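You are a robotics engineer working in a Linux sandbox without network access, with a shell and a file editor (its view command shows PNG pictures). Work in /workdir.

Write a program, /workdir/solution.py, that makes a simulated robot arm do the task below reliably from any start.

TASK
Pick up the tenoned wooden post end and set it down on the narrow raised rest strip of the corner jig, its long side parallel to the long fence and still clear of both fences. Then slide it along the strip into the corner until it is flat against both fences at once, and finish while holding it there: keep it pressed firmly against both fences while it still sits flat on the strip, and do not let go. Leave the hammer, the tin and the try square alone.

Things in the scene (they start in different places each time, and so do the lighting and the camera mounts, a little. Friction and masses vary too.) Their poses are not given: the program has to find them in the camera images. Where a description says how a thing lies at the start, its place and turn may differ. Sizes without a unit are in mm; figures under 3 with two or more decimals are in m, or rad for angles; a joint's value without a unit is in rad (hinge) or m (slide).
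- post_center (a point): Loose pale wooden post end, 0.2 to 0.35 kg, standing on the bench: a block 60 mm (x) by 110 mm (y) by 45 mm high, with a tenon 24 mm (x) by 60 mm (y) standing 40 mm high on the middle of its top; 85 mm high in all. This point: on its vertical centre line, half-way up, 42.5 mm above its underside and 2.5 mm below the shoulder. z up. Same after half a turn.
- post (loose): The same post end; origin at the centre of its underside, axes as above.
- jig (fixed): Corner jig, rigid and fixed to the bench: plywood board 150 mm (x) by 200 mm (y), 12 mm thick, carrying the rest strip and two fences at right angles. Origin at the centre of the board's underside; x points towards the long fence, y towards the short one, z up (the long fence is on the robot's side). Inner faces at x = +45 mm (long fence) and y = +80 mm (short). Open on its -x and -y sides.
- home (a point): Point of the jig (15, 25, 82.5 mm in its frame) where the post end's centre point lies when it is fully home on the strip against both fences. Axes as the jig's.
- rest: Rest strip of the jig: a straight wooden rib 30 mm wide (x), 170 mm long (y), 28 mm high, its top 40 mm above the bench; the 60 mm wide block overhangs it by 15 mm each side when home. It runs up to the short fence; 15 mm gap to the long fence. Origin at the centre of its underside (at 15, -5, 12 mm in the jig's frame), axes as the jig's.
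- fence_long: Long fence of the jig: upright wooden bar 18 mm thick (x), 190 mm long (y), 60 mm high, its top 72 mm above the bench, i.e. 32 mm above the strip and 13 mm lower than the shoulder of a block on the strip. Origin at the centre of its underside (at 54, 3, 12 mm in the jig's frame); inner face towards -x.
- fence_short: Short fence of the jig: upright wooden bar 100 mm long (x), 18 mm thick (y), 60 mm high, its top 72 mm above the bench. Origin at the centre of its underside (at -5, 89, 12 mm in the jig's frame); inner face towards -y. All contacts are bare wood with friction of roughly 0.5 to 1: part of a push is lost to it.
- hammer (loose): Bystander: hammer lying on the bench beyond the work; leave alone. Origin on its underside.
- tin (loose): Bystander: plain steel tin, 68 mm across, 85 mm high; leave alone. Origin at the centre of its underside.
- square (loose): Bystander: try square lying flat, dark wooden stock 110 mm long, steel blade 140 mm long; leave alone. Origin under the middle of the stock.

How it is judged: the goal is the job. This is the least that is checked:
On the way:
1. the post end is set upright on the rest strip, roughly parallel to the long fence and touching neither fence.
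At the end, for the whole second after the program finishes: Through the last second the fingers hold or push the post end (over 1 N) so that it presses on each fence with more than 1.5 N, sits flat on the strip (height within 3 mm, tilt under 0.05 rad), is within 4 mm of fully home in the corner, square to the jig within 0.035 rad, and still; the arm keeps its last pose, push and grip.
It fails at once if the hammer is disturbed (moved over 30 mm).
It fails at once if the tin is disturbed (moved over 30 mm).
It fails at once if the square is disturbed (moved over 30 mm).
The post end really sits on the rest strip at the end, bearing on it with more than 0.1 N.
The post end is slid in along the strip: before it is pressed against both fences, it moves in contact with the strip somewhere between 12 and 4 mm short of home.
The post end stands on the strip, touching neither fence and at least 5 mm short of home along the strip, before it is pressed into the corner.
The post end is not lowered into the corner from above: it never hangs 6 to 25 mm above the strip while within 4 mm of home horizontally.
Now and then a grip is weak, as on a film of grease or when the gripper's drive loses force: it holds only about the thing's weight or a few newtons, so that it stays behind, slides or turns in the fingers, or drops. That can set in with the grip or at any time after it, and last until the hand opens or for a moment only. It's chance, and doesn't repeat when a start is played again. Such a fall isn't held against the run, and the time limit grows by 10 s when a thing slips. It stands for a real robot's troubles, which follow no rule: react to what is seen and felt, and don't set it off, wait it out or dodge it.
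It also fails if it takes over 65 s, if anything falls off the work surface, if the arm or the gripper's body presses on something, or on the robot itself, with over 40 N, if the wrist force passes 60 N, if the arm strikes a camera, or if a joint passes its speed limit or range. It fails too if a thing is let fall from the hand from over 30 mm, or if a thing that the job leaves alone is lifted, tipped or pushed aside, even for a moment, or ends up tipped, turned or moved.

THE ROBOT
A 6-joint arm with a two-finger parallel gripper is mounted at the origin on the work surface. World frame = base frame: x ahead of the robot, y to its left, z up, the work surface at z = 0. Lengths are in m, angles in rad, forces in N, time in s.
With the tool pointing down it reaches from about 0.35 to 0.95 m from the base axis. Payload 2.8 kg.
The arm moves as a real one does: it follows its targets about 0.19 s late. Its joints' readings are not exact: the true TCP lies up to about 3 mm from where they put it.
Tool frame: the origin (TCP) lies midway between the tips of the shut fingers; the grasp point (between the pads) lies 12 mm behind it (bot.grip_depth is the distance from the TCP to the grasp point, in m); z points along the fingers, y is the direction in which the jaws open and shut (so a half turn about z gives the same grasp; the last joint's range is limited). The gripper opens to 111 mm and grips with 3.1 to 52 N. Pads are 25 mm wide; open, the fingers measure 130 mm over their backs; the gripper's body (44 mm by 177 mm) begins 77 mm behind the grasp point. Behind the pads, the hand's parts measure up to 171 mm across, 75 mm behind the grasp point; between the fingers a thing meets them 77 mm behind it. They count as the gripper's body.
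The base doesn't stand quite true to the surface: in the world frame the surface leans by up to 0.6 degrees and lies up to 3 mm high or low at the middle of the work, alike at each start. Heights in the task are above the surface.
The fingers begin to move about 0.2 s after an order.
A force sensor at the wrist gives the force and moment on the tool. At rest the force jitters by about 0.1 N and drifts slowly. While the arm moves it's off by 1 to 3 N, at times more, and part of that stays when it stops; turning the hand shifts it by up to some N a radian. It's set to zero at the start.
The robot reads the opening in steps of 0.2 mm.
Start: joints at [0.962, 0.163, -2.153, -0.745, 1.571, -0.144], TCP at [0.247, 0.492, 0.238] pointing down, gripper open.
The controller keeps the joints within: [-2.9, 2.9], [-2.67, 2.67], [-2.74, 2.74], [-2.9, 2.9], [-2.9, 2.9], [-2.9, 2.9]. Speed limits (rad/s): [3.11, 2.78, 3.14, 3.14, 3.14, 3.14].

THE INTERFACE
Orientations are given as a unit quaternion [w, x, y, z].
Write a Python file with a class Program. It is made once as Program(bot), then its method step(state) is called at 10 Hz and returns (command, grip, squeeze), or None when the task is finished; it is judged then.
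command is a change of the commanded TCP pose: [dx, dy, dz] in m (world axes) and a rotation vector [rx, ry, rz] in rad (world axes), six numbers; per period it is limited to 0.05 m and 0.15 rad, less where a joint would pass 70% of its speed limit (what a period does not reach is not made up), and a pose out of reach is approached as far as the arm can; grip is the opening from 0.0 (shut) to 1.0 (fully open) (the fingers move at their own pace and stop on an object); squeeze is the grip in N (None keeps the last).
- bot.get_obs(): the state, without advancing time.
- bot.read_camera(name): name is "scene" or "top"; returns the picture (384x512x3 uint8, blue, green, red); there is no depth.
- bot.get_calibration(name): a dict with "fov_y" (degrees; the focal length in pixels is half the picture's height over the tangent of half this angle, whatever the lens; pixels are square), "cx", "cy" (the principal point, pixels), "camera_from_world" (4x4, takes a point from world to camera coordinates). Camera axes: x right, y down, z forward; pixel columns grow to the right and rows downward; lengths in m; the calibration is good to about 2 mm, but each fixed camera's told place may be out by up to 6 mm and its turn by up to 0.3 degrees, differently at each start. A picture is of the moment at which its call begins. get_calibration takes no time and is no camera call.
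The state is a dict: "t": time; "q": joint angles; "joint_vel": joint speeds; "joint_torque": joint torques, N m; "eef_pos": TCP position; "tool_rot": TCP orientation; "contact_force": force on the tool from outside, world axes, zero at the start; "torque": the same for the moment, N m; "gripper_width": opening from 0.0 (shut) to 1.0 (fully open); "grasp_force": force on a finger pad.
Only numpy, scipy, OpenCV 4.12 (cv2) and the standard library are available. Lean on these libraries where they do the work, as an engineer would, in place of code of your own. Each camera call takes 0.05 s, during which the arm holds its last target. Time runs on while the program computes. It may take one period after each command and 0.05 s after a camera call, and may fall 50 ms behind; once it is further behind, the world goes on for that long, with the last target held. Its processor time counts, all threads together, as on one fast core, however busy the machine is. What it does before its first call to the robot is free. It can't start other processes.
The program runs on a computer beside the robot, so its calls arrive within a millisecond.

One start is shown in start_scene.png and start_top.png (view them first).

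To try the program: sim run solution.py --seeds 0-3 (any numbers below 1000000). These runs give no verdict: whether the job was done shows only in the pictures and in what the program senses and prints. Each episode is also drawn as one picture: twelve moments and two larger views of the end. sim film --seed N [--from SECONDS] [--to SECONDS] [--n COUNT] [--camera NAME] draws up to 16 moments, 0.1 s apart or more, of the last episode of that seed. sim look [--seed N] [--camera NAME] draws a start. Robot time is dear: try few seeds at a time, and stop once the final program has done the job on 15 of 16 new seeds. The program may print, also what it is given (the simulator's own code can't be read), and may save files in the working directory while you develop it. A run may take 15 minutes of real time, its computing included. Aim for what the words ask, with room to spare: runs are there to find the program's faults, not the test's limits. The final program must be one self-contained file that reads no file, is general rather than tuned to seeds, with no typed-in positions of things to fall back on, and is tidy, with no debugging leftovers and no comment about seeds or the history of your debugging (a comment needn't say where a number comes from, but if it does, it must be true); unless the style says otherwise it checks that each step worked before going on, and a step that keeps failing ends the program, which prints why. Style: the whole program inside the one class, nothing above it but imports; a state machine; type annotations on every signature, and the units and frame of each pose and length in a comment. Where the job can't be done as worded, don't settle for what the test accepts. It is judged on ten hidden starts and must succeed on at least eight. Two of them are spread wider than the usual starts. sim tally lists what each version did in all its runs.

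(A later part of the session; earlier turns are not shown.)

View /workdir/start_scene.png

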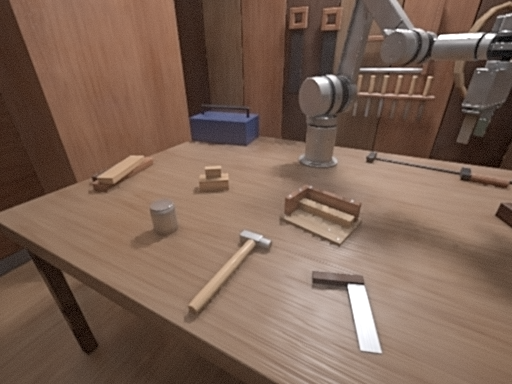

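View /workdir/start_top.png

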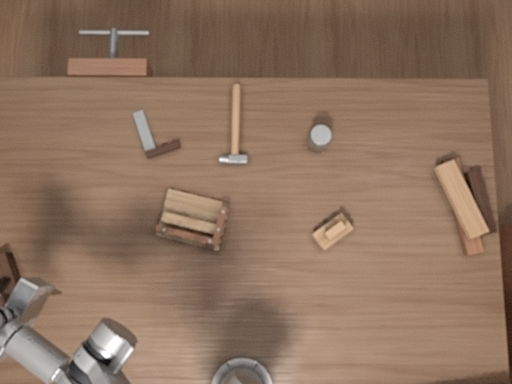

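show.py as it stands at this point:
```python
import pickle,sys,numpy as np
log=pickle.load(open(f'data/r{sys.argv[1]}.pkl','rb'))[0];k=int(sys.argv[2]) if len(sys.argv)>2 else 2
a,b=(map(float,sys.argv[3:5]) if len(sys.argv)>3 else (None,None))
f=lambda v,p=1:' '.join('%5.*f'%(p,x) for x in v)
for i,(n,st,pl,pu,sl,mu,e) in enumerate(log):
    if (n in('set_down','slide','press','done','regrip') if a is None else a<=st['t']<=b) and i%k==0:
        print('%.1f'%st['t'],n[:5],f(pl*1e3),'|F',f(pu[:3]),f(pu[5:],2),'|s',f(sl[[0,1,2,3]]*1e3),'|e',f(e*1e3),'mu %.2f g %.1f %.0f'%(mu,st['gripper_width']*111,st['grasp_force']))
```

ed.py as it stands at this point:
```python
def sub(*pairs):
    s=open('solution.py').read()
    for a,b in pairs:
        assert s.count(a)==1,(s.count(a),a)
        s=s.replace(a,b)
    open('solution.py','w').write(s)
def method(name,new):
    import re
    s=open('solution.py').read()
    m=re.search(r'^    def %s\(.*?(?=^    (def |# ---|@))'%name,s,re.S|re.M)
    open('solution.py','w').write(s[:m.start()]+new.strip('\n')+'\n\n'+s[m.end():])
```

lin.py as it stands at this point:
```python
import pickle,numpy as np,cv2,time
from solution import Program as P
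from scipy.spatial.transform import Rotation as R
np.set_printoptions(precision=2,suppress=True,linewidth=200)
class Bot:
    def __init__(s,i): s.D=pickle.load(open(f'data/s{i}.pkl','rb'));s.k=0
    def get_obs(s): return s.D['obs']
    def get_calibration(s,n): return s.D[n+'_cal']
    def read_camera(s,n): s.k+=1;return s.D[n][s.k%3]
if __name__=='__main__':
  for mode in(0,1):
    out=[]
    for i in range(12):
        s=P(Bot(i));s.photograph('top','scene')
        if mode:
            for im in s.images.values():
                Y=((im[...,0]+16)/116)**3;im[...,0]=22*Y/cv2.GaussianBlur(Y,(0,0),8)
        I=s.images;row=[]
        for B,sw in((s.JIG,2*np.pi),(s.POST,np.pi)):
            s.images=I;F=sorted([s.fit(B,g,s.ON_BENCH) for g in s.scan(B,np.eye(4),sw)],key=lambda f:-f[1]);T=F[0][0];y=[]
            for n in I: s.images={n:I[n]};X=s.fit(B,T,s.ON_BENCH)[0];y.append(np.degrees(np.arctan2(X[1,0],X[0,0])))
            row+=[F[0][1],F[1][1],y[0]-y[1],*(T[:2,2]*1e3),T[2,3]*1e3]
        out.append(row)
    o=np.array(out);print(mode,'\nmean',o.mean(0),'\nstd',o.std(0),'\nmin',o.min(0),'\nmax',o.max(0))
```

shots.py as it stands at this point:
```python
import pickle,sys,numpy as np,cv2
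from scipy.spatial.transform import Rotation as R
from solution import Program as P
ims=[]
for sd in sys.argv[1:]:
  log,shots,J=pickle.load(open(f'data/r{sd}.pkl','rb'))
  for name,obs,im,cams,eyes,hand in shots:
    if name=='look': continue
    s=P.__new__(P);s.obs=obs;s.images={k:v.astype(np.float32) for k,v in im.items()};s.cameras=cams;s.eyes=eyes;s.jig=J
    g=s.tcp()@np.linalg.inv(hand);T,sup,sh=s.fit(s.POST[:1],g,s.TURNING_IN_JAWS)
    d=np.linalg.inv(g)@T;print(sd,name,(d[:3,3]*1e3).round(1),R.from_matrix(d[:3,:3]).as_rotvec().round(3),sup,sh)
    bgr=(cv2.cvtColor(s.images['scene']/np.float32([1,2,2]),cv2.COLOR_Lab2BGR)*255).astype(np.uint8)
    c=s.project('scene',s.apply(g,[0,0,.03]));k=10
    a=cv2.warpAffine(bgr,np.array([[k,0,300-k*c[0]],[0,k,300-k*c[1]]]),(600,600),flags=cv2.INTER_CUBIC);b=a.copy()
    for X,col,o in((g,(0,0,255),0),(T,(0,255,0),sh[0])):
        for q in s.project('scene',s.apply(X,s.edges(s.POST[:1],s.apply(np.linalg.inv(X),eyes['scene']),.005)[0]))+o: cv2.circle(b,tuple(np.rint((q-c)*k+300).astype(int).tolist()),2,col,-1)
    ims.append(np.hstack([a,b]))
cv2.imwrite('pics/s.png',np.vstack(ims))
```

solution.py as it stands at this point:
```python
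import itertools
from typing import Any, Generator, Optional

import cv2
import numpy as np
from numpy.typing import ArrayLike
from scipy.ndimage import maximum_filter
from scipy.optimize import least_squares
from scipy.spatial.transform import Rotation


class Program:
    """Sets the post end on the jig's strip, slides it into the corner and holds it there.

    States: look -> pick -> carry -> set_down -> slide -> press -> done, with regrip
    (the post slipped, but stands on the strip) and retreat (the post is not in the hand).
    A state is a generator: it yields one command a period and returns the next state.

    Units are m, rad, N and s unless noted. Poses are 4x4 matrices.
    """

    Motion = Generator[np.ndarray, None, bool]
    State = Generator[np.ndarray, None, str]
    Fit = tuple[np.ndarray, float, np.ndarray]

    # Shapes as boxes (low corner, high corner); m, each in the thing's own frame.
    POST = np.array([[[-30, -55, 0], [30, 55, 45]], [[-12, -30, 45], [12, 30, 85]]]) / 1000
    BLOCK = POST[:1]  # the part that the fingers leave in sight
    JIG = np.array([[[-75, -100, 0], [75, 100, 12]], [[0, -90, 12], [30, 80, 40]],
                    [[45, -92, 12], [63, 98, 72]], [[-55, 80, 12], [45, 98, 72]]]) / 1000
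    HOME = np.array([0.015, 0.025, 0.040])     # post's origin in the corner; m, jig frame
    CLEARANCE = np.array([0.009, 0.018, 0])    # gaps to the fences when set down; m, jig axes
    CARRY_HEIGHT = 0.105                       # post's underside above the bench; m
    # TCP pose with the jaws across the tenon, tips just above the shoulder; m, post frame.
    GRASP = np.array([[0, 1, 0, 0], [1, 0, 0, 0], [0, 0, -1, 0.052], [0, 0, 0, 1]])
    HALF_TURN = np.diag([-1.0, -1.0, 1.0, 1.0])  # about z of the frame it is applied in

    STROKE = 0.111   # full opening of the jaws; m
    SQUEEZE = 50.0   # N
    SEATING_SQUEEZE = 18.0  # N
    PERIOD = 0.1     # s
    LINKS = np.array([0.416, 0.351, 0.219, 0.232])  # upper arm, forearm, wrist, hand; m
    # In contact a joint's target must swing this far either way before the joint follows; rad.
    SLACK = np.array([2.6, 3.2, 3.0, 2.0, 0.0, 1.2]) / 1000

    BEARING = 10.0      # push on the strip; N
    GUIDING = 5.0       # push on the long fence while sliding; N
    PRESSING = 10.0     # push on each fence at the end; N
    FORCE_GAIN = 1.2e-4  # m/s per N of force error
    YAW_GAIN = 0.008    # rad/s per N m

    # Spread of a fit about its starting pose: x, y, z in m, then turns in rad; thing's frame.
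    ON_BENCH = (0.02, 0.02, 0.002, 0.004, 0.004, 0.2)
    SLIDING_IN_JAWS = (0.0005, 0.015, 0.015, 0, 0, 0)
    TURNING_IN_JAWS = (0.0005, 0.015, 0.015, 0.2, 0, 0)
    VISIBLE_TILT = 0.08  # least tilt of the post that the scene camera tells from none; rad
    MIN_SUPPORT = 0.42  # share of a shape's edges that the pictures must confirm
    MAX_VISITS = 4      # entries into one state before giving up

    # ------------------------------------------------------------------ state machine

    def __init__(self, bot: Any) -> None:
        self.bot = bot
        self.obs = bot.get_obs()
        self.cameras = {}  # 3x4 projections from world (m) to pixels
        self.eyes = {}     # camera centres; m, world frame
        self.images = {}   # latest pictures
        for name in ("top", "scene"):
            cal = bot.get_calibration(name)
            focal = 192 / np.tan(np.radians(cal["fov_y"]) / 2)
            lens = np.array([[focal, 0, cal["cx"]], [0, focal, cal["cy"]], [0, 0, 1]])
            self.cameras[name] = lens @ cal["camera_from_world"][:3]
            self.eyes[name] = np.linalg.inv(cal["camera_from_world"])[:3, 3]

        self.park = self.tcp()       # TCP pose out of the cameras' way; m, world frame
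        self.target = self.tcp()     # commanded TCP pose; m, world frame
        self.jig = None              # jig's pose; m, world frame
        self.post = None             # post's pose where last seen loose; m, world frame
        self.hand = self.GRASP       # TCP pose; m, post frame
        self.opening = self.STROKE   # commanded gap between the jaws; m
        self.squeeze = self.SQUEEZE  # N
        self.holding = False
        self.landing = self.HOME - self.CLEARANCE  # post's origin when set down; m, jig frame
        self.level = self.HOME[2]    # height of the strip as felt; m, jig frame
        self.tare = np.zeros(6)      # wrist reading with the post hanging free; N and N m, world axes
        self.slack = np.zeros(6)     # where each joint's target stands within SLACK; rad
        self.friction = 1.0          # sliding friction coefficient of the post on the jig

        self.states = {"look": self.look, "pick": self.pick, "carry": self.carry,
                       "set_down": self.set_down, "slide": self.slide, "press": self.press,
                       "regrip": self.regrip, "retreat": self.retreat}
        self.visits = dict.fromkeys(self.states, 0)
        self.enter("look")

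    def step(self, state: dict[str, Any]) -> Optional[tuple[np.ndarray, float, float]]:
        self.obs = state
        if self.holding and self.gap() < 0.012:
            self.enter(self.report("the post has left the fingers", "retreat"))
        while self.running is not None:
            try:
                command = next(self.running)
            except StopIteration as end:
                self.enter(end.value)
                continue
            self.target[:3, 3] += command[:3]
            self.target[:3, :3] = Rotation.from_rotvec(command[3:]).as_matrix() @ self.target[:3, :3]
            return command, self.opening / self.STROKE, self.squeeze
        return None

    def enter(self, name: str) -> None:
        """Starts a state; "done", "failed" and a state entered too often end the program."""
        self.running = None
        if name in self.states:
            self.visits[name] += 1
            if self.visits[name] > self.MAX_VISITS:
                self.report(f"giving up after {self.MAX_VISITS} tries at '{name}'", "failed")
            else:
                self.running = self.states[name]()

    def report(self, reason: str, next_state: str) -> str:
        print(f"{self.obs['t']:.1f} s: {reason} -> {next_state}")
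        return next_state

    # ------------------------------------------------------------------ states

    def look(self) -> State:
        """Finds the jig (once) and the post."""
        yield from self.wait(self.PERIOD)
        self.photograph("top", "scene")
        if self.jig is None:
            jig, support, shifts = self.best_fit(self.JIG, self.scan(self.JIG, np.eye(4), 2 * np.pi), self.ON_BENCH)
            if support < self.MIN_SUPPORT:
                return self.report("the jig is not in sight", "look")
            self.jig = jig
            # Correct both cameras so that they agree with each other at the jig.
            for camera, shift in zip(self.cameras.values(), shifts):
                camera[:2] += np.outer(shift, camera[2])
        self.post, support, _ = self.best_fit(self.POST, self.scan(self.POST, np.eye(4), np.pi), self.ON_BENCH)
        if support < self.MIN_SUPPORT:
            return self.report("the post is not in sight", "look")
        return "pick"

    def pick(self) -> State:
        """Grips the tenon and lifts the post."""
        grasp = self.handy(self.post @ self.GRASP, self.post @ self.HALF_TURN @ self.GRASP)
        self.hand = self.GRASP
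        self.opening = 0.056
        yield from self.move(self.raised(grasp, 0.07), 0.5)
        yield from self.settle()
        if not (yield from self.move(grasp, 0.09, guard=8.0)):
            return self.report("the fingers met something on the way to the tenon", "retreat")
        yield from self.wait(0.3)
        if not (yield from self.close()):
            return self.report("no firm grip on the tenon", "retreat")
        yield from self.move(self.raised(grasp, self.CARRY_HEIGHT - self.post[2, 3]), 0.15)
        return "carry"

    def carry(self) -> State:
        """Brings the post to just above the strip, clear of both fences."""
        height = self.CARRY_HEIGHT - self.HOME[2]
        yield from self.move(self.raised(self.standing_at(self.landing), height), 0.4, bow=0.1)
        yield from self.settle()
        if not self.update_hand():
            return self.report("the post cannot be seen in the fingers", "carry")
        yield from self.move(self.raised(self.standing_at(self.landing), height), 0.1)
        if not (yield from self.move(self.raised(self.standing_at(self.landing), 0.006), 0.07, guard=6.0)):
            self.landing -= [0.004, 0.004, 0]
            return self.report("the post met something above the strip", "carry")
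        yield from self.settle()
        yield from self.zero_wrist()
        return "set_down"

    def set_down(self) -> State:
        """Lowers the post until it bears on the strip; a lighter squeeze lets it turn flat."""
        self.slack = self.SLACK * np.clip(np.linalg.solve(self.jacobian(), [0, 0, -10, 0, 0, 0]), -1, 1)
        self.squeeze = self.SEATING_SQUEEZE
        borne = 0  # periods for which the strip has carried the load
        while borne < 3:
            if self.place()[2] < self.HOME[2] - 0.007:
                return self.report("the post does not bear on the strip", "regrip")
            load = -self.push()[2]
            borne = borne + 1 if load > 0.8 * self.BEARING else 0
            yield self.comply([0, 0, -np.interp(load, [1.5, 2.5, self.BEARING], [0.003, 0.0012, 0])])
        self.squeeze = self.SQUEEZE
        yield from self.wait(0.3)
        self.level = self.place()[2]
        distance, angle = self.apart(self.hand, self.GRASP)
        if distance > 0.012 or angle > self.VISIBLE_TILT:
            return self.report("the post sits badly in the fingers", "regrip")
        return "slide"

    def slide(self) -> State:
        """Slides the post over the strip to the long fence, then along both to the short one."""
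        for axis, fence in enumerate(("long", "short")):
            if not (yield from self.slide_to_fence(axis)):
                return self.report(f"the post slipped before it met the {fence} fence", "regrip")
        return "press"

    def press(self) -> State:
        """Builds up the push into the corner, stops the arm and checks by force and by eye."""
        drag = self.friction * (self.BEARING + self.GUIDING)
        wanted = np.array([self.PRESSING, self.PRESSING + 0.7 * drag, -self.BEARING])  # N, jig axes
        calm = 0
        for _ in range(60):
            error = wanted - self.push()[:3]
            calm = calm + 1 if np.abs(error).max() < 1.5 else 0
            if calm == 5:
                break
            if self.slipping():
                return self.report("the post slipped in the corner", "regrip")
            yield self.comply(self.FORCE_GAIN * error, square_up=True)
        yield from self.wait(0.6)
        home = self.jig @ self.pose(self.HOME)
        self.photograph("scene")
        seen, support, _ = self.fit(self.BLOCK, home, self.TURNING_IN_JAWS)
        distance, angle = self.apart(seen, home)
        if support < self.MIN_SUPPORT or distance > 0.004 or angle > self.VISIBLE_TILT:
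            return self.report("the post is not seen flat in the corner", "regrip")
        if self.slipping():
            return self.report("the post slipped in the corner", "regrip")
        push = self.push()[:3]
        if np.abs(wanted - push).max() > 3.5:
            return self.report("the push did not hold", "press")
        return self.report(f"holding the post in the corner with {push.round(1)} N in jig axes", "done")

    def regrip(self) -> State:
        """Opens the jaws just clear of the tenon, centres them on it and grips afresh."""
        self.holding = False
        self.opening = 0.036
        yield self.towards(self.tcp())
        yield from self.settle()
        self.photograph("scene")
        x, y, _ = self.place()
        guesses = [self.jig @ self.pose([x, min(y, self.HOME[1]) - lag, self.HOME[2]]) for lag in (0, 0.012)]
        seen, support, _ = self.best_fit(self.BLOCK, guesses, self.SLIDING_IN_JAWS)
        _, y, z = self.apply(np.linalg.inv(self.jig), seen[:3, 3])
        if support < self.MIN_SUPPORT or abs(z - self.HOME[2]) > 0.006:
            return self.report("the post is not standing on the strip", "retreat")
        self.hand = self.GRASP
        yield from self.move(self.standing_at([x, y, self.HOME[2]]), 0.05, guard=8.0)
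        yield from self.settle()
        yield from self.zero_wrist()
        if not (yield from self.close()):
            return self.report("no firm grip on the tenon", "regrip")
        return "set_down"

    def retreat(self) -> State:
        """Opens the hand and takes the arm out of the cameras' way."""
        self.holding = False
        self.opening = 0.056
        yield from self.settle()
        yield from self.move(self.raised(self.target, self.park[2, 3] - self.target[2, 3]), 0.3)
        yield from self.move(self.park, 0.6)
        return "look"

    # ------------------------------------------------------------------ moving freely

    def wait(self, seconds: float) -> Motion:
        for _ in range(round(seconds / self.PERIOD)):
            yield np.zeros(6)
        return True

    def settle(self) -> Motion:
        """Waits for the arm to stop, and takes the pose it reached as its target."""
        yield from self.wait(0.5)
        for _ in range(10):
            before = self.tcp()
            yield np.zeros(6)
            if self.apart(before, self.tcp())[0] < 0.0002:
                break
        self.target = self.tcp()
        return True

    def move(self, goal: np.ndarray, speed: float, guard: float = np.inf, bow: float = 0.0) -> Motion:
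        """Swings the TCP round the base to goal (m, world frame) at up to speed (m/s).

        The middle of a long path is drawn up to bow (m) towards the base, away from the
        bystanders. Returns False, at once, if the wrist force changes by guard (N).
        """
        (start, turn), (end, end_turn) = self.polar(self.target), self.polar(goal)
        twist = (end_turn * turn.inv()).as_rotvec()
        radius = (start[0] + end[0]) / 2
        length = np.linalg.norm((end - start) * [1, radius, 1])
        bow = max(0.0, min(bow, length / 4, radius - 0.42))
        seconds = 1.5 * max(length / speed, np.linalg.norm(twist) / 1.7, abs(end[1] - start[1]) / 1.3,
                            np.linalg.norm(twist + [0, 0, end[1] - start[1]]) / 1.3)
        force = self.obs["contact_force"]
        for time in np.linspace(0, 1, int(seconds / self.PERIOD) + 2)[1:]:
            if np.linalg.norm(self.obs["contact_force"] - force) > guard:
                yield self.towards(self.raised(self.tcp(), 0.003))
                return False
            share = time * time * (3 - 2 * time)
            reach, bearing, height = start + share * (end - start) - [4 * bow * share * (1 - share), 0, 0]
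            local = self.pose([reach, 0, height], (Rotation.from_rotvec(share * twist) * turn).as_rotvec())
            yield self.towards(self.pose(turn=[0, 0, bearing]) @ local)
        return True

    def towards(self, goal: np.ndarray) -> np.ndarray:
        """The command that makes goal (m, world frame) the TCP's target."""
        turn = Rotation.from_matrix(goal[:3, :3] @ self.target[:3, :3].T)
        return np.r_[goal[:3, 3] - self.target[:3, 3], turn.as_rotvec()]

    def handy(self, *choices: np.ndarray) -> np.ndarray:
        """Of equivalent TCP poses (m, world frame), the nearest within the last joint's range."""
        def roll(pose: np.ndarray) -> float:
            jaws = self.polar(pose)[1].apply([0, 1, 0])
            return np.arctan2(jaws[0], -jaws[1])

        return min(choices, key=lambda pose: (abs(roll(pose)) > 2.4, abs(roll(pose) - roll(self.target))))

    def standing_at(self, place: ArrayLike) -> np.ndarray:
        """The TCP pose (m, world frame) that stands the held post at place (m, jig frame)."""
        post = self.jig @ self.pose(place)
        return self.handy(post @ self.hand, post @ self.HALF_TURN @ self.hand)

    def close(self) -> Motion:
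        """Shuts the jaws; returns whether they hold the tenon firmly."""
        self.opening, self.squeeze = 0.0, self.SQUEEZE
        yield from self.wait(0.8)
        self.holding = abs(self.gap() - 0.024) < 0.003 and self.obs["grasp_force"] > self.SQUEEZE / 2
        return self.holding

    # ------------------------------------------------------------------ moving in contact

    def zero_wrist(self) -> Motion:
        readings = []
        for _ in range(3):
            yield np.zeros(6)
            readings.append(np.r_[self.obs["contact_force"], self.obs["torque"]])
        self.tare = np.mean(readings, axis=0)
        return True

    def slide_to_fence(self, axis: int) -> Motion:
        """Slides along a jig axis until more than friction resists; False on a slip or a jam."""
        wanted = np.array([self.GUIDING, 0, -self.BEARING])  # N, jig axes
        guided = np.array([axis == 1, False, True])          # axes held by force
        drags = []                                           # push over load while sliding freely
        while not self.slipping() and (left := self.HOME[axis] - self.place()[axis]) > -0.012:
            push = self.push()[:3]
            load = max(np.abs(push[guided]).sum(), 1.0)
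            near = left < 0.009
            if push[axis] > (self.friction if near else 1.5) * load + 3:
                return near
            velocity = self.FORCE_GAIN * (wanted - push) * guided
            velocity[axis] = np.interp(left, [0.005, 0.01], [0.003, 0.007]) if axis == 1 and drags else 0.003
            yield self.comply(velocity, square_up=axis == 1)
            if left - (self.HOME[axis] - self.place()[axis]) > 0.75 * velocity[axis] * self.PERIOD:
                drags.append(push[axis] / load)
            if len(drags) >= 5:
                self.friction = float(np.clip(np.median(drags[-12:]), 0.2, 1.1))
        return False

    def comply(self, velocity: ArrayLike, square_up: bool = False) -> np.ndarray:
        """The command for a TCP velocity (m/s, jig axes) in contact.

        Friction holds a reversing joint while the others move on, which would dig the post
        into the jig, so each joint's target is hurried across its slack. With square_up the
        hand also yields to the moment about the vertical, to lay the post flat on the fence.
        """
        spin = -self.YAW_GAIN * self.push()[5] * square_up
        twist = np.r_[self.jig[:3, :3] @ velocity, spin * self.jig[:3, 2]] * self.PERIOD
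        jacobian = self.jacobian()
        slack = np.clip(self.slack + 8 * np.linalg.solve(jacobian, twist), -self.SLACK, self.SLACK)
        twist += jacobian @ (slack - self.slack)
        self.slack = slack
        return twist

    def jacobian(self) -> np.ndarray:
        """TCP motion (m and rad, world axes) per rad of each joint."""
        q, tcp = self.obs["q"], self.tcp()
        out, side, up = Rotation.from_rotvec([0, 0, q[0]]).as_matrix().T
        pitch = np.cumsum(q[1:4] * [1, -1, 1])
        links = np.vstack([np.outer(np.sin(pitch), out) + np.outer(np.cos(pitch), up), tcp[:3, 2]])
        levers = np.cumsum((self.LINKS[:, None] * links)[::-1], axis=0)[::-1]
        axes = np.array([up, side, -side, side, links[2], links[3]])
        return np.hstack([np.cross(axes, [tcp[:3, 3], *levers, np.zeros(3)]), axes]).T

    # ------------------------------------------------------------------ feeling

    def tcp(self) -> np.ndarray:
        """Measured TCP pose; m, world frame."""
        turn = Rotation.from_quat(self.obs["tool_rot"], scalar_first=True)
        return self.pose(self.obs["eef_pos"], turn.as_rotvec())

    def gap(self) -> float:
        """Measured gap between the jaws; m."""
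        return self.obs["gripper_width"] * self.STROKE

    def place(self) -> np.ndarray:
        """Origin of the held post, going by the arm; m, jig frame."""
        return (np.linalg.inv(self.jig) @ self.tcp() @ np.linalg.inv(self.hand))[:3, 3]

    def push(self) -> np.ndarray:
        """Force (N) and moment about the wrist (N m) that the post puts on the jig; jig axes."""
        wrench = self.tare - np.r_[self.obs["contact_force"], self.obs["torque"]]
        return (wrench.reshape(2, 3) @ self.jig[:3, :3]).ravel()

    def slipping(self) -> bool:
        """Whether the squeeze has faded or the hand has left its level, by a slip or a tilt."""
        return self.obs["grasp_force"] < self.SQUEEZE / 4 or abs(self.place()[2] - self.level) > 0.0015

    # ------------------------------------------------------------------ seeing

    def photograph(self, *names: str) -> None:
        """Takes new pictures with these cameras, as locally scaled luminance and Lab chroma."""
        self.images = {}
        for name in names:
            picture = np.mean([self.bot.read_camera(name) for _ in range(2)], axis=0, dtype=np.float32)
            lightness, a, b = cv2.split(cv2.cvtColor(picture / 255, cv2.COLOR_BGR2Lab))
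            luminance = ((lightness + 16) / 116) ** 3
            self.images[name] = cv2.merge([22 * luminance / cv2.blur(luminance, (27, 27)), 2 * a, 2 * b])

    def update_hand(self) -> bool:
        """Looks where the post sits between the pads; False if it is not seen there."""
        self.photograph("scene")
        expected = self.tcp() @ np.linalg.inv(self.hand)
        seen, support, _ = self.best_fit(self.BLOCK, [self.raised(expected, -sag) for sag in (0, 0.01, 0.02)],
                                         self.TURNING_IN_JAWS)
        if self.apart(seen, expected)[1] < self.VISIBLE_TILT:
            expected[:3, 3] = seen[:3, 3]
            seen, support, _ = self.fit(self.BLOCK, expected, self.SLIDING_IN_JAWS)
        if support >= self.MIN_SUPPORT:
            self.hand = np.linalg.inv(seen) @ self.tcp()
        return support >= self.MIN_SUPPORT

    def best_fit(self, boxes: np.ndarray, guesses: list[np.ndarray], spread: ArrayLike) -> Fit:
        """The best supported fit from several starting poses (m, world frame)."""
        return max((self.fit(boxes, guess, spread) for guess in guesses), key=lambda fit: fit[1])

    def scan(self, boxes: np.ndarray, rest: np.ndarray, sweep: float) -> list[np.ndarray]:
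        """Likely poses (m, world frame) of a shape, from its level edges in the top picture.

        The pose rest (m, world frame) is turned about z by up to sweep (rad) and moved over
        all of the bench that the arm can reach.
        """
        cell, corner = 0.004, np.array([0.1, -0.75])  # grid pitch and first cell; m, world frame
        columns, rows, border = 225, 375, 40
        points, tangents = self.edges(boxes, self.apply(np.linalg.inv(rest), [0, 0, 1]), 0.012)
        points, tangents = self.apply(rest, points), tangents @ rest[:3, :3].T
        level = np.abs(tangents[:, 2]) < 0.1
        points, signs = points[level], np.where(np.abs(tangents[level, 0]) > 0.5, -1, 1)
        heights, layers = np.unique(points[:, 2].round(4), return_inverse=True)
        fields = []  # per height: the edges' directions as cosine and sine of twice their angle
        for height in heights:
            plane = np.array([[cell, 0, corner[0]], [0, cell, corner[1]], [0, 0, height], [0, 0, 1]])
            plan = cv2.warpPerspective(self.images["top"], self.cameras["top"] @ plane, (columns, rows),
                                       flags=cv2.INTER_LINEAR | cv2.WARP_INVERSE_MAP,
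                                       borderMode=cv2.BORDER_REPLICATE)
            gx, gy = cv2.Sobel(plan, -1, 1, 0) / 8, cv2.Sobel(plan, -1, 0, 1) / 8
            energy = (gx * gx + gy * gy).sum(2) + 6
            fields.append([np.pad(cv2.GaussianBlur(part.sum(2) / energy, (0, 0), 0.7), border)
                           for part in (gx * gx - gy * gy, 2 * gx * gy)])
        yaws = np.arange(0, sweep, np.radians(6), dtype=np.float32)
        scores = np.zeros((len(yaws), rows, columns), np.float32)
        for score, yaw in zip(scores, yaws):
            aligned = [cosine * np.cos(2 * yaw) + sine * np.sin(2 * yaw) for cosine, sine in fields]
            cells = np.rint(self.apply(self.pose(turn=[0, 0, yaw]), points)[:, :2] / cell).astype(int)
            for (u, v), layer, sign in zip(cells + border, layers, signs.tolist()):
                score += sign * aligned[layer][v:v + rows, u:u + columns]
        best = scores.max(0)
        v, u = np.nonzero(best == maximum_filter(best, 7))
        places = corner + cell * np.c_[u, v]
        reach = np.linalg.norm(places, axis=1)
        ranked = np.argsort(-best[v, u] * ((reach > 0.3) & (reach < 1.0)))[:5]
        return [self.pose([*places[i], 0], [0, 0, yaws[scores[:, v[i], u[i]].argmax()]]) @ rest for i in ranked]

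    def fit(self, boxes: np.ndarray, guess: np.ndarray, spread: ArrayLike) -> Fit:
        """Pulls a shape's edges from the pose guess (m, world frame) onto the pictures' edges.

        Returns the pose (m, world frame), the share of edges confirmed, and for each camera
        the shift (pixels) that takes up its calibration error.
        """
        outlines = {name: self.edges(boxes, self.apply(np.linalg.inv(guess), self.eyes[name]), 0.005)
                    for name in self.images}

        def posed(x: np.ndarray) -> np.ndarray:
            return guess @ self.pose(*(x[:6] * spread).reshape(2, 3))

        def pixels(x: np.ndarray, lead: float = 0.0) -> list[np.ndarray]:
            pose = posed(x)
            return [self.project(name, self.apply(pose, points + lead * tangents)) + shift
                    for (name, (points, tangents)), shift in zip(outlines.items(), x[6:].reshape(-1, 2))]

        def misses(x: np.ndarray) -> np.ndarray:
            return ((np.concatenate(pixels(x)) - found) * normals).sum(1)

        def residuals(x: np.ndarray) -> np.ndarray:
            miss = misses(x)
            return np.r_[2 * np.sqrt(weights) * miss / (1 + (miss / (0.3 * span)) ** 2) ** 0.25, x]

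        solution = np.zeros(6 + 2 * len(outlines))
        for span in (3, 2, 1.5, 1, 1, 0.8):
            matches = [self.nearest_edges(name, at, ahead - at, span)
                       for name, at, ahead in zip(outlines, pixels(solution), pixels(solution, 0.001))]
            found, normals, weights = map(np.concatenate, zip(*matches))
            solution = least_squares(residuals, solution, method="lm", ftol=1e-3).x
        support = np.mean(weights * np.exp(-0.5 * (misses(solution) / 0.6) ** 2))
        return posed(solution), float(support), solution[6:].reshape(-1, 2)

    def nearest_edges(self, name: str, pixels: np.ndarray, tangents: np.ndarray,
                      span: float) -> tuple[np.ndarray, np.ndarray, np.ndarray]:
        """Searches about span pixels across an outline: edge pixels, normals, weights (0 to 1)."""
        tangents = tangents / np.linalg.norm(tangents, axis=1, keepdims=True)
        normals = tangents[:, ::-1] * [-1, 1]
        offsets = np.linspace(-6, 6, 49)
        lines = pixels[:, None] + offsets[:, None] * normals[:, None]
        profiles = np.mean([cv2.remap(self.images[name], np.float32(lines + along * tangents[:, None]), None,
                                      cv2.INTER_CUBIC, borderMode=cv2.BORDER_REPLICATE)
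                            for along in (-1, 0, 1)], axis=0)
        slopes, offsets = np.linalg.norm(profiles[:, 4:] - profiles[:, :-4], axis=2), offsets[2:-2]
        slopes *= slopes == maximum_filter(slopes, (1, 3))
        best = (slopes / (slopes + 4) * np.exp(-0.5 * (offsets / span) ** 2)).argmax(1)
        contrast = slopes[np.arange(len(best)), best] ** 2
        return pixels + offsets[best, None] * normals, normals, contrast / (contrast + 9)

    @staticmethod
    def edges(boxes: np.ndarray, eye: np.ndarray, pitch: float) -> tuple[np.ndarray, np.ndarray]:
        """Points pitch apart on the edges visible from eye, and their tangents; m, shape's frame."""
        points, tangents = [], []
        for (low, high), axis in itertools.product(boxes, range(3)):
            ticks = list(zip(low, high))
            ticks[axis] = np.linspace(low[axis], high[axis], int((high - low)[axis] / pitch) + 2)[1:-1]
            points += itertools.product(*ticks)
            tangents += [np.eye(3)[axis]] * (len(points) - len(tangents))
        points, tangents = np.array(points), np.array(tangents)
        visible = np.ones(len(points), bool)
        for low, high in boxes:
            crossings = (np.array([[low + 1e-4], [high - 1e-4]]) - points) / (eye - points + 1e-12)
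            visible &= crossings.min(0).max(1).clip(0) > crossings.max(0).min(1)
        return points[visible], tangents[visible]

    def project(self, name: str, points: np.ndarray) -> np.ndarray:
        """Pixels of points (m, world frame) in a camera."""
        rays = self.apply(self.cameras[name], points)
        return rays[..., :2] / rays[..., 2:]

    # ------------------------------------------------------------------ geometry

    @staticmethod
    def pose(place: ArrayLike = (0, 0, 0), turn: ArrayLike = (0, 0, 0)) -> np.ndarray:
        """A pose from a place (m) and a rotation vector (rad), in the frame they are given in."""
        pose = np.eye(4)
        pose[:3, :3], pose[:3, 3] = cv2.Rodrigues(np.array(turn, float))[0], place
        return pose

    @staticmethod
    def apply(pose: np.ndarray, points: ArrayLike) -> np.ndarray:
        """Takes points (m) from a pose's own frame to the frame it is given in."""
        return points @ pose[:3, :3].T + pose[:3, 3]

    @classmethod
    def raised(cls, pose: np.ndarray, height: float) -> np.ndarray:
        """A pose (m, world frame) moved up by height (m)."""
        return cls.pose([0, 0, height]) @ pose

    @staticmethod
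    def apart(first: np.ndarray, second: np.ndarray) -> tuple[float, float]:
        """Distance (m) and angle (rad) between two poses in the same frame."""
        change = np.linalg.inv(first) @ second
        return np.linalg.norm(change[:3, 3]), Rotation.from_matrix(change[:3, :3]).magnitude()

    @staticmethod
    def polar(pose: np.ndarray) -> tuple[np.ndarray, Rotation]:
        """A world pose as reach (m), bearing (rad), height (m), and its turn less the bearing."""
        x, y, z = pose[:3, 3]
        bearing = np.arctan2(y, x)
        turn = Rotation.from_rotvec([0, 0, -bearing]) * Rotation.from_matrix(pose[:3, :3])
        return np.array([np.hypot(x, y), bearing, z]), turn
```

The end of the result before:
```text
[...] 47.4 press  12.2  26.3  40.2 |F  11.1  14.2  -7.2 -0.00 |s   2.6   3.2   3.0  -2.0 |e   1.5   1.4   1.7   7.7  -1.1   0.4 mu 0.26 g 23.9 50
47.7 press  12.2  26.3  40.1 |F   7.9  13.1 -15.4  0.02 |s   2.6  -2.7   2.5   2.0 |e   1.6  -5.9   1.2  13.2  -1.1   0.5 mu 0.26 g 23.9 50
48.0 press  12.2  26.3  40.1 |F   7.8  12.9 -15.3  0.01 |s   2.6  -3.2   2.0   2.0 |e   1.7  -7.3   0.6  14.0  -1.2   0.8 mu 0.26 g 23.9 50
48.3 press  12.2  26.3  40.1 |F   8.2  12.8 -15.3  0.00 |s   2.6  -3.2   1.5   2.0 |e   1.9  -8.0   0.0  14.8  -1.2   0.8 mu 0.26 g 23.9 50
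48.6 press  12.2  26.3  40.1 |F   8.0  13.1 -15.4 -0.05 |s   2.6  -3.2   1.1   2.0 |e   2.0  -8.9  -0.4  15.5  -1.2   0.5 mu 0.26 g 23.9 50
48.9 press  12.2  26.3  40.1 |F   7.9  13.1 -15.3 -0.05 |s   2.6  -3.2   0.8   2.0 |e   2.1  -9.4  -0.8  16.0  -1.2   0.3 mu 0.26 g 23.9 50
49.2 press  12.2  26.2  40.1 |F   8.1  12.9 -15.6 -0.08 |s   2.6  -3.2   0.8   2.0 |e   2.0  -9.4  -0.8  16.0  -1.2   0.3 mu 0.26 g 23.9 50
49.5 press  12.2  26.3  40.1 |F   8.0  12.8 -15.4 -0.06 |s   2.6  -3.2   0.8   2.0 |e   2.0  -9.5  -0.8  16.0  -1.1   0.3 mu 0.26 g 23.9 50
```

```bash
cd /workdir; sed -i 's/np.vstack(ims)/np.vstack(ims[:3])/' shots.py; python3 shots.py 3;  python3 show.py 3 4 | cut -c1-58,130- | sed -n '1,50p;62,75p;95,104p'
```

View /workdir/pics/s.png

```text
3 carry [ 0.   3.9 -0.6] [ 0. -0. -0.] 0.6785610345050104 [[ 0.19436132 -0.48284741]]
3 press [ 0.1  1.1 -0.9] [-0.002 -0.    -0.   ] 0.6409247500163618 [[ 0.38855756 -0.57554301]]
3 regrip [ 0.   1.6 -0.1] [ 0.008 -0.    -0.   ] 0.6023366771160138 [[ 0.2816782  -0.51154006]]
3 press [ 0.1 -0.  -4.1] [-0.013  0.    -0.   ] 0.6547769432275115 [[ 0.49240069 -0.48022984]]
3 regrip [ 0.  -0.9 -4. ] [-0.007 -0.    -0.   ] 0.5821111142626018 [[ 0.26591006 -0.30800717]]
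3 regrip [0.1 0.1 3.6] [-0.013  0.     0.   ] 0.5651526868863231 [[ 0.47681404 -0.61001091]]
3 press [ 0.   0.6 -5.1] [-0.009 -0.    -0.   ] 0.6283525578677506 [[ 0.18945009 -0.43167817]]
12.9 set_d   6.1   7.0  45.4 |F   0.2  -0.0  -0.1  0.02 |s g 23.9 18
13.3 set_d   5.8   7.2  44.8 |F  -0.1  -0.6  -0.7  0.02 |s g 23.9 18
13.7 set_d   6.3   6.8  43.2 |F  -0.3  -0.1   0.1  0.01 |s g 23.9 18
14.1 set_d   6.1   6.9  42.1 |F  -0.2   0.3  -0.2  0.01 |s g 23.9 18
14.5 set_d   6.0   7.0  41.0 |F  -0.3  -0.0  -0.2  0.01 |s g 23.9 18
14.9 set_d   5.9   7.1  39.8 |F  -0.6  -0.3   0.1  0.02 |s g 23.9 18
15.3 set_d   5.8   7.2  38.8 |F  -0.5   0.0  -0.0  0.02 |s g 23.9 18
15.7 set_d   5.7   7.3  37.7 |F   0.1  -0.4  -0.1  0.01 |s g 23.9 18
16.1 set_d   5.6   7.5  37.0 |F  -1.6  -1.6  -8.3 -0.09 |s g 23.9 18
16.5 set_d   5.6   7.6  36.9 |F  -1.8  -1.7  -9.4 -0.12 |s g 23.9 50
16.9 slide   5.5   7.6  36.9 |F  -1.9  -1.7  -9.6 -0.11 |s g 23.9 50
17.3 slide   5.6   7.6  37.1 |F   0.5  -3.7 -11.1 -0.05 |s g 23.9 50
17.7 slide   5.7   7.3  37.0 |F   2.2  -3.7 -14.9  0.03 |s g 23.9 50
18.1 slide   6.7   6.5  37.1 |F   2.0  -3.5 -12.9  0.04 |s g 23.9 50
18.5 slide   7.5   5.6  37.1 |F   2.6  -3.7 -12.5  0.04 |s g 23.9 50
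18.9 slide   8.3   4.9  37.1 |F   2.3  -3.1 -11.8  0.05 |s g 23.9 50
19.3 slide   9.1   4.2  37.0 |F   2.4  -3.1 -11.4  0.04 |s g 23.9 50
19.7 slide  10.6   4.1  37.0 |F   3.4  -0.7 -11.4  0.13 |s g 23.9 50
20.1 slide  11.8   4.1  36.9 |F   2.6  -0.8 -10.8  0.11 |s g 23.9 50
20.5 slide  13.1   4.1  36.9 |F   2.4  -0.6 -10.8  0.11 |s g 23.9 50
20.9 slide  14.3   4.0  36.9 |F   2.6  -0.4 -10.8  0.10 |s g 23.9 50
21.3 slide  15.5   4.0  37.0 |F   2.6  -0.4 -10.3  0.11 |s g 23.9 50
21.7 slide  16.8   4.0  37.0 |F   2.7  -0.7 -10.9  0.11 |s g 23.9 50
22.1 slide  18.0   4.0  36.9 |F   2.6  -0.8 -10.2  0.09 |s g 23.9 50
22.5 slide  18.8   3.9  37.0 |F   6.5  -1.7  -7.0  0.28 |s g 23.9 50
22.9 slide  18.8   3.9  37.0 |F   7.9   0.6  -5.1  0.44 |s g 23.9 50
23.3 slide  18.9   4.0  36.9 |F   8.4   3.2  -4.2  0.52 |s g 23.9 50
23.7 slide  18.8   4.7  37.0 |F   5.9   4.0  -6.2  0.39 |s g 23.9 50
24.1 slide  18.8   7.4  36.9 |F   2.1   3.0  -6.2  0.17 |s g 23.9 50
24.5 slide  19.3  12.8  37.0 |F   7.9   3.0  -2.7  0.47 |s g 23.9 50
24.9 slide  19.2  15.9  36.8 |F   4.3   3.3  -6.6  0.30 |s g 23.9 50
25.3 slide  19.2  18.6  36.8 |F   2.9   3.5  -8.5  0.22 |s g 23.9 50
25.7 slide  19.3  20.3  36.7 |F   2.9   3.2  -8.9  0.19 |s g 23.9 50
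26.1 slide  19.3  21.6  36.8 |F   2.9   3.8  -8.8  0.21 |s g 23.9 50
26.5 slide  19.4  22.8  36.7 |F   2.7   3.8  -9.1  0.20 |s g 23.9 50
26.9 slide  19.4  24.1  36.8 |F   3.4   3.7  -9.1  0.19 |s g 23.9 50
27.3 slide  19.4  25.3  36.7 |F   3.3   3.8  -9.3  0.18 |s g 23.9 50
27.7 slide  19.4  26.4  36.7 |F   3.6   3.4  -9.5  0.15 |s g 23.9 50
28.1 slide  19.4  27.6  36.7 |F   3.6   3.5  -9.3  0.13 |s g 23.9 50
28.5 slide  19.4  28.8  36.7 |F   4.1   4.2  -9.5  0.09 |s g 23.9 50
28.9 press  19.4  29.9  36.7 |F   2.5   7.7 -13.1  0.07 |s g 23.9 50
29.3 press  19.5  29.9  36.6 |F   1.8   9.3 -15.5  0.16 |s g 23.9 50
29.7 press  19.5  29.9  36.6 |F   3.8  13.0 -17.8  0.12 |s g 23.9 50
30.1 press  19.5  29.9  36.7 |F   5.1  14.3 -19.4  0.12 |s g 23.9 50
30.5 press  19.6  29.9  36.7 |F  12.2   5.4  -6.6  0.15 |s g 23.9 50
30.9 press  19.6  29.8  36.7 |F  12.9   5.0  -7.0  0.15 |s g 23.9 50
31.3 press  19.5  29.8  36.7 |F   8.5  13.2 -13.9  0.08 |s g 23.9 50
31.7 press  19.5  29.8  36.6 |F   8.2  13.8 -14.8  0.06 |s g 23.9 50
32.1 press  19.5  29.8  36.7 |F   8.1  13.8 -15.0  0.07 |s g 23.9 50
32.5 press  19.5  29.8  36.7 |F   8.1  13.9 -14.9  0.08 |s g 23.9 50
37.5 regri  19.8  31.2  40.2 |F   0.1  -0.1  -2.4  0.00 |s g 36.0 0
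37.9 regri  19.8  31.2  40.2 |F  -0.1   0.1   0.0 -0.01 |s g 36.0 0
38.3 regri  19.7  31.2  40.2 |F   2.3   1.8   1.0  0.18 |s g 23.9 50
38.7 set_d  19.6  31.2  40.3 |F   3.4   3.5   1.3  0.44 |s g 23.9 18
39.1 set_d  19.6  31.2  40.3 |F   3.6   3.5   1.1  0.43 |s g 23.9 18
39.5 set_d  19.1  31.6  40.2 |F  -3.5  16.8 -14.4  0.39 |s g 24.1 18
39.9 set_d  19.0  31.6  40.1 |F  -6.3  22.8 -19.3  0.51 |s g 23.9 50
40.3 slide  18.9  31.5  40.2 |F  -6.4  23.2 -19.4  0.53 |s g 23.9 50
40.7 slide  18.9  31.5  40.1 |F  -6.4  29.8 -24.0  0.62 |s g 23.9 50
41.1 slide  19.1  31.6  40.4 |F  -1.2  25.6 -11.9  0.47 |s g 23.9 50
41.5 press  19.4  31.5  40.6 |F   8.0  17.4  -1.3  0.35 |s g 23.9 50
41.9 press  19.5  31.6  40.6 |F   9.1  14.5   2.0  0.39 |s g 23.9 50
42.3 press  19.5  31.6  40.7 |F   8.8  13.2   4.4  0.36 |s g 23.9 50
42.7 press  19.4  31.7  40.7 |F   6.8  14.1   2.4  0.29 |s g 23.9 50
50.9 set_d  19.3  30.9  40.3 |F   1.7   0.2   0.2  0.08 |s g 24.1 4
51.3 set_d  19.3  30.9  40.3 |F   1.7   0.1   0.2  0.08 |s g 24.1 4
51.7 set_d  19.4  31.2  38.2 |F   1.9   0.2  -0.3  0.05 |s g 24.1 4
52.1 set_d  19.2  31.3  36.7 |F   0.8   0.4  -0.0  0.06 |s g 24.1 4
52.5 set_d  19.2  31.4  35.5 |F   0.4   0.8  -0.4  0.07 |s g 24.1 4
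52.9 set_d  19.1  31.5  34.4 |F   0.1   0.5  -0.7  0.07 |s g 24.1 4
53.3 set_d  19.0  31.6  33.3 |F   0.1   0.6  -0.3  0.05 |s g 24.1 4
53.7 regri  18.7  31.4  32.7 |F  -0.3  -0.1   0.3  0.01 |s g 31.6 0
54.1 regri  17.8  30.1  32.7 |F  -0.2   0.3   0.2  0.01 |s g 36.0 0
54.6 regri  16.6  29.8  40.6 |F   0.4   0.3  -0.4  0.01 |s g 36.0 0
```

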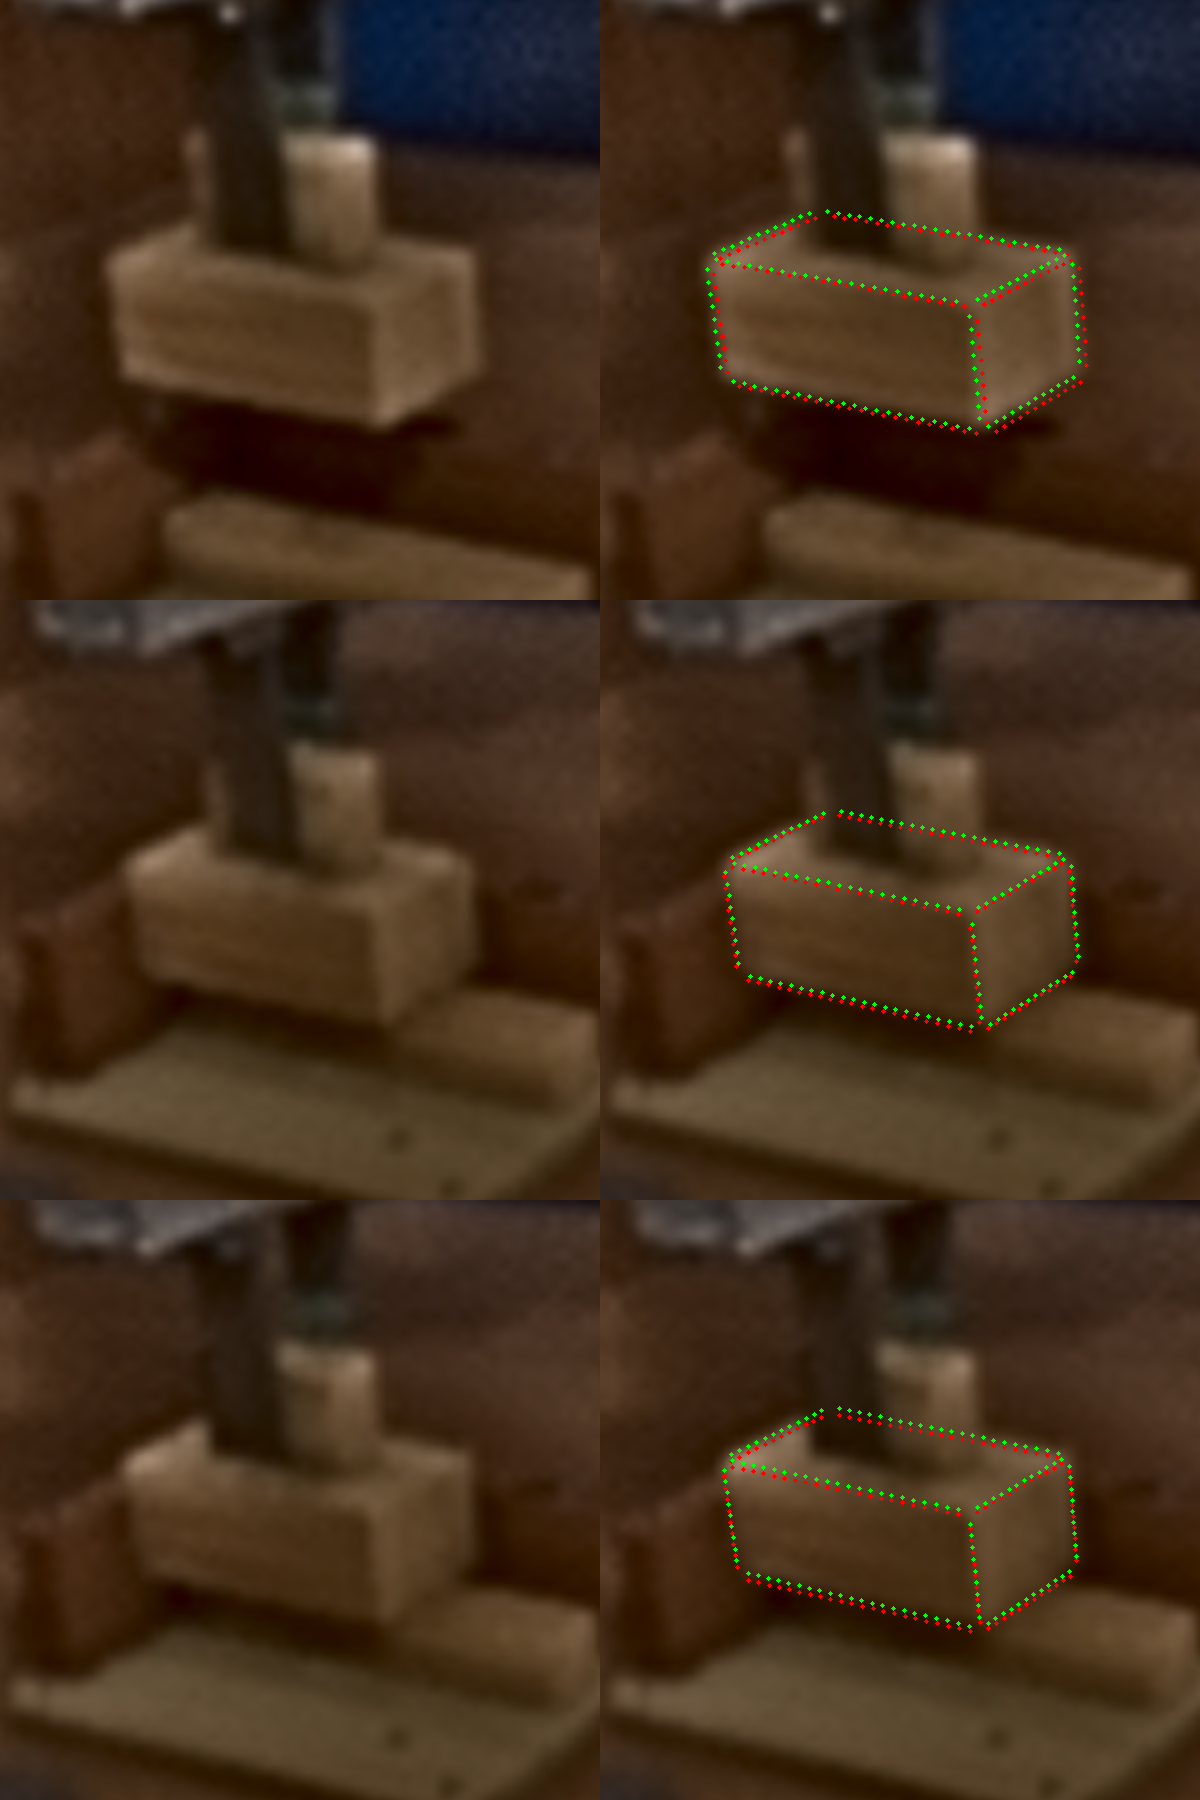

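```bash
cd /workdir; cat > e2.py <<'E'
from ed import *
sub(('''        def residuals(x: np.ndarray) -> np.ndarray:
            miss = misses(x)
            return np.r_[2 * np.sqrt(weights) * miss / (1 + (miss / (0.3 * span)) ** 2) ** 0.25, x]

''',''),
('''            solution = least_squares(residuals, solution, method="lm", ftol=1e-3).x
''','''            slope = approx_fprime(solution, misses, 1e-4)
            goal = slope @ solution - misses(solution)
            for _ in range(6):  # least squares, reweighted to discount stray edges
                trust = 4 * weights / (1 + ((slope @ solution - goal) / (0.4 * span)) ** 2)
                solution = np.linalg.solve(trust * slope.T @ slope + np.eye(len(solution)), trust * slope.T @ goal)
'''),('import least_squares','import approx_fprime'))
E
python3 e2.py; cat > chk.py <<'E'
import pickle,sys,numpy as np,cv2,time
from scipy.spatial.transform import Rotation as R
from solution import Program as P
from lin import Bot
ims=[]
for sd in (1,2,3):
  log,shots,J=pickle.load(open(f'data/r{sd}.pkl','rb'))
  s=P(Bot(sd));t=time.process_time();s.step(s.obs);s.step(s.obs);print('time',time.process_time()-t)
  d=np.linalg.inv(J)@s.jig;print(sd,'jig change',d[:3,3]*1e3,R.from_matrix(d[:3,:3]).as_rotvec()*1e3)
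  pl=[l[2] for l in log if l[0]=='press'][5];print(' felt',s.apply(np.linalg.inv(d),pl)*1e3)
  for name,obs,im,cams,eyes,hand in shots[:3]:
    s.images={'scene':im['scene'].astype(np.float32)}
    T,sup,sh=s.fit(s.JIG,s.jig,[0]*6);print('  ',name,'jig shift',sh,sup)
    if name=='press':
        g=s.jig@s.pose(s.HOME);T,sup,sh=s.fit(s.BLOCK,g,s.TURNING_IN_JAWS)
        d=np.linalg.inv(g)@T;print('   home',(d[:3,3]*1e3).round(1),R.from_matrix(d[:3,:3]).as_rotvec().round(3),sup,sh)
    if sd==3:
        g=s.jig@s.pose(s.HOME)
        bgr=(cv2.cvtColor(s.images['scene']/np.float32([.5,2,2]),cv2.COLOR_Lab2BGR)*255).astype(np.uint8)
        c=s.project('scene',s.apply(s.jig,[0,0,.04]));k=8
        b=cv2.warpAffine(bgr,np.array([[k,0,300-k*c[0]],[0,k,300-k*c[1]]]),(600,600),flags=cv2.INTER_CUBIC)
        for X,B,col in((s.jig,s.JIG,(0,255,0)),(g,s.BLOCK,(255,0,0)))[:1+(name=='press')]:
            for q in s.project('scene',s.apply(X,s.edges(B,s.apply(np.linalg.inv(X),eyes['scene']),.008)[0])): cv2.circle(b,tuple(np.rint((q-c)*k+300).astype(int).tolist()),1,col,-1)
        ims.append(b)
cv2.imwrite('pics/s.png',np.hstack(ims))
E
OMP_NUM_THREADS=1 python3 chk.py
```

View /workdir/pics/s.png

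```text
time 0.65456793
1 jig change [-0.93 -0.1   0.03] [ 0.96  0.4  -1.08]
 felt [19.68 28.22 39.62]
   look jig shift [[-0.05  0.  ]] 0.7325306917108246
   carry jig shift [[ 0.05 -0.15]] 0.7042187717072752
   regrip jig shift [[-0.04 -0.07]] 0.6055333471401568
time 0.5606138239999998
2 jig change [ 0.16 -0.04  0.31] [-1.69 -0.46 -1.85]
 felt [12.16 26.5  39.56]
   look jig shift [[0.02 0.01]] 0.7159424941195526
   carry jig shift [[-0.02  0.01]] 0.6457680376869855
   press jig shift [[-0.   -0.04]] 0.5447837201466742
   home [ 0.   0.3 -1.6] [-0.03 -0.   -0.  ] 0.5887511288290547 [[ 0.25 -0.23]]
time 0.5601635939999998
3 jig change [-0.2   0.18 -0.39] [ 0.33  1.73 -1.1 ]
 felt [19.52 29.72 37.06]
   look jig shift [[-0.03  0.02]] 0.5453124705859619
   carry jig shift [[-0.02  0.03]] 0.5453170133329637
   press jig shift [[-0.15 -0.03]] 0.4558578716771426
   home [ 0.1  4.5 -2.8] [-0.  0. -0.] 0.6384060633320873 [[ 0.69 -0.78]]
```

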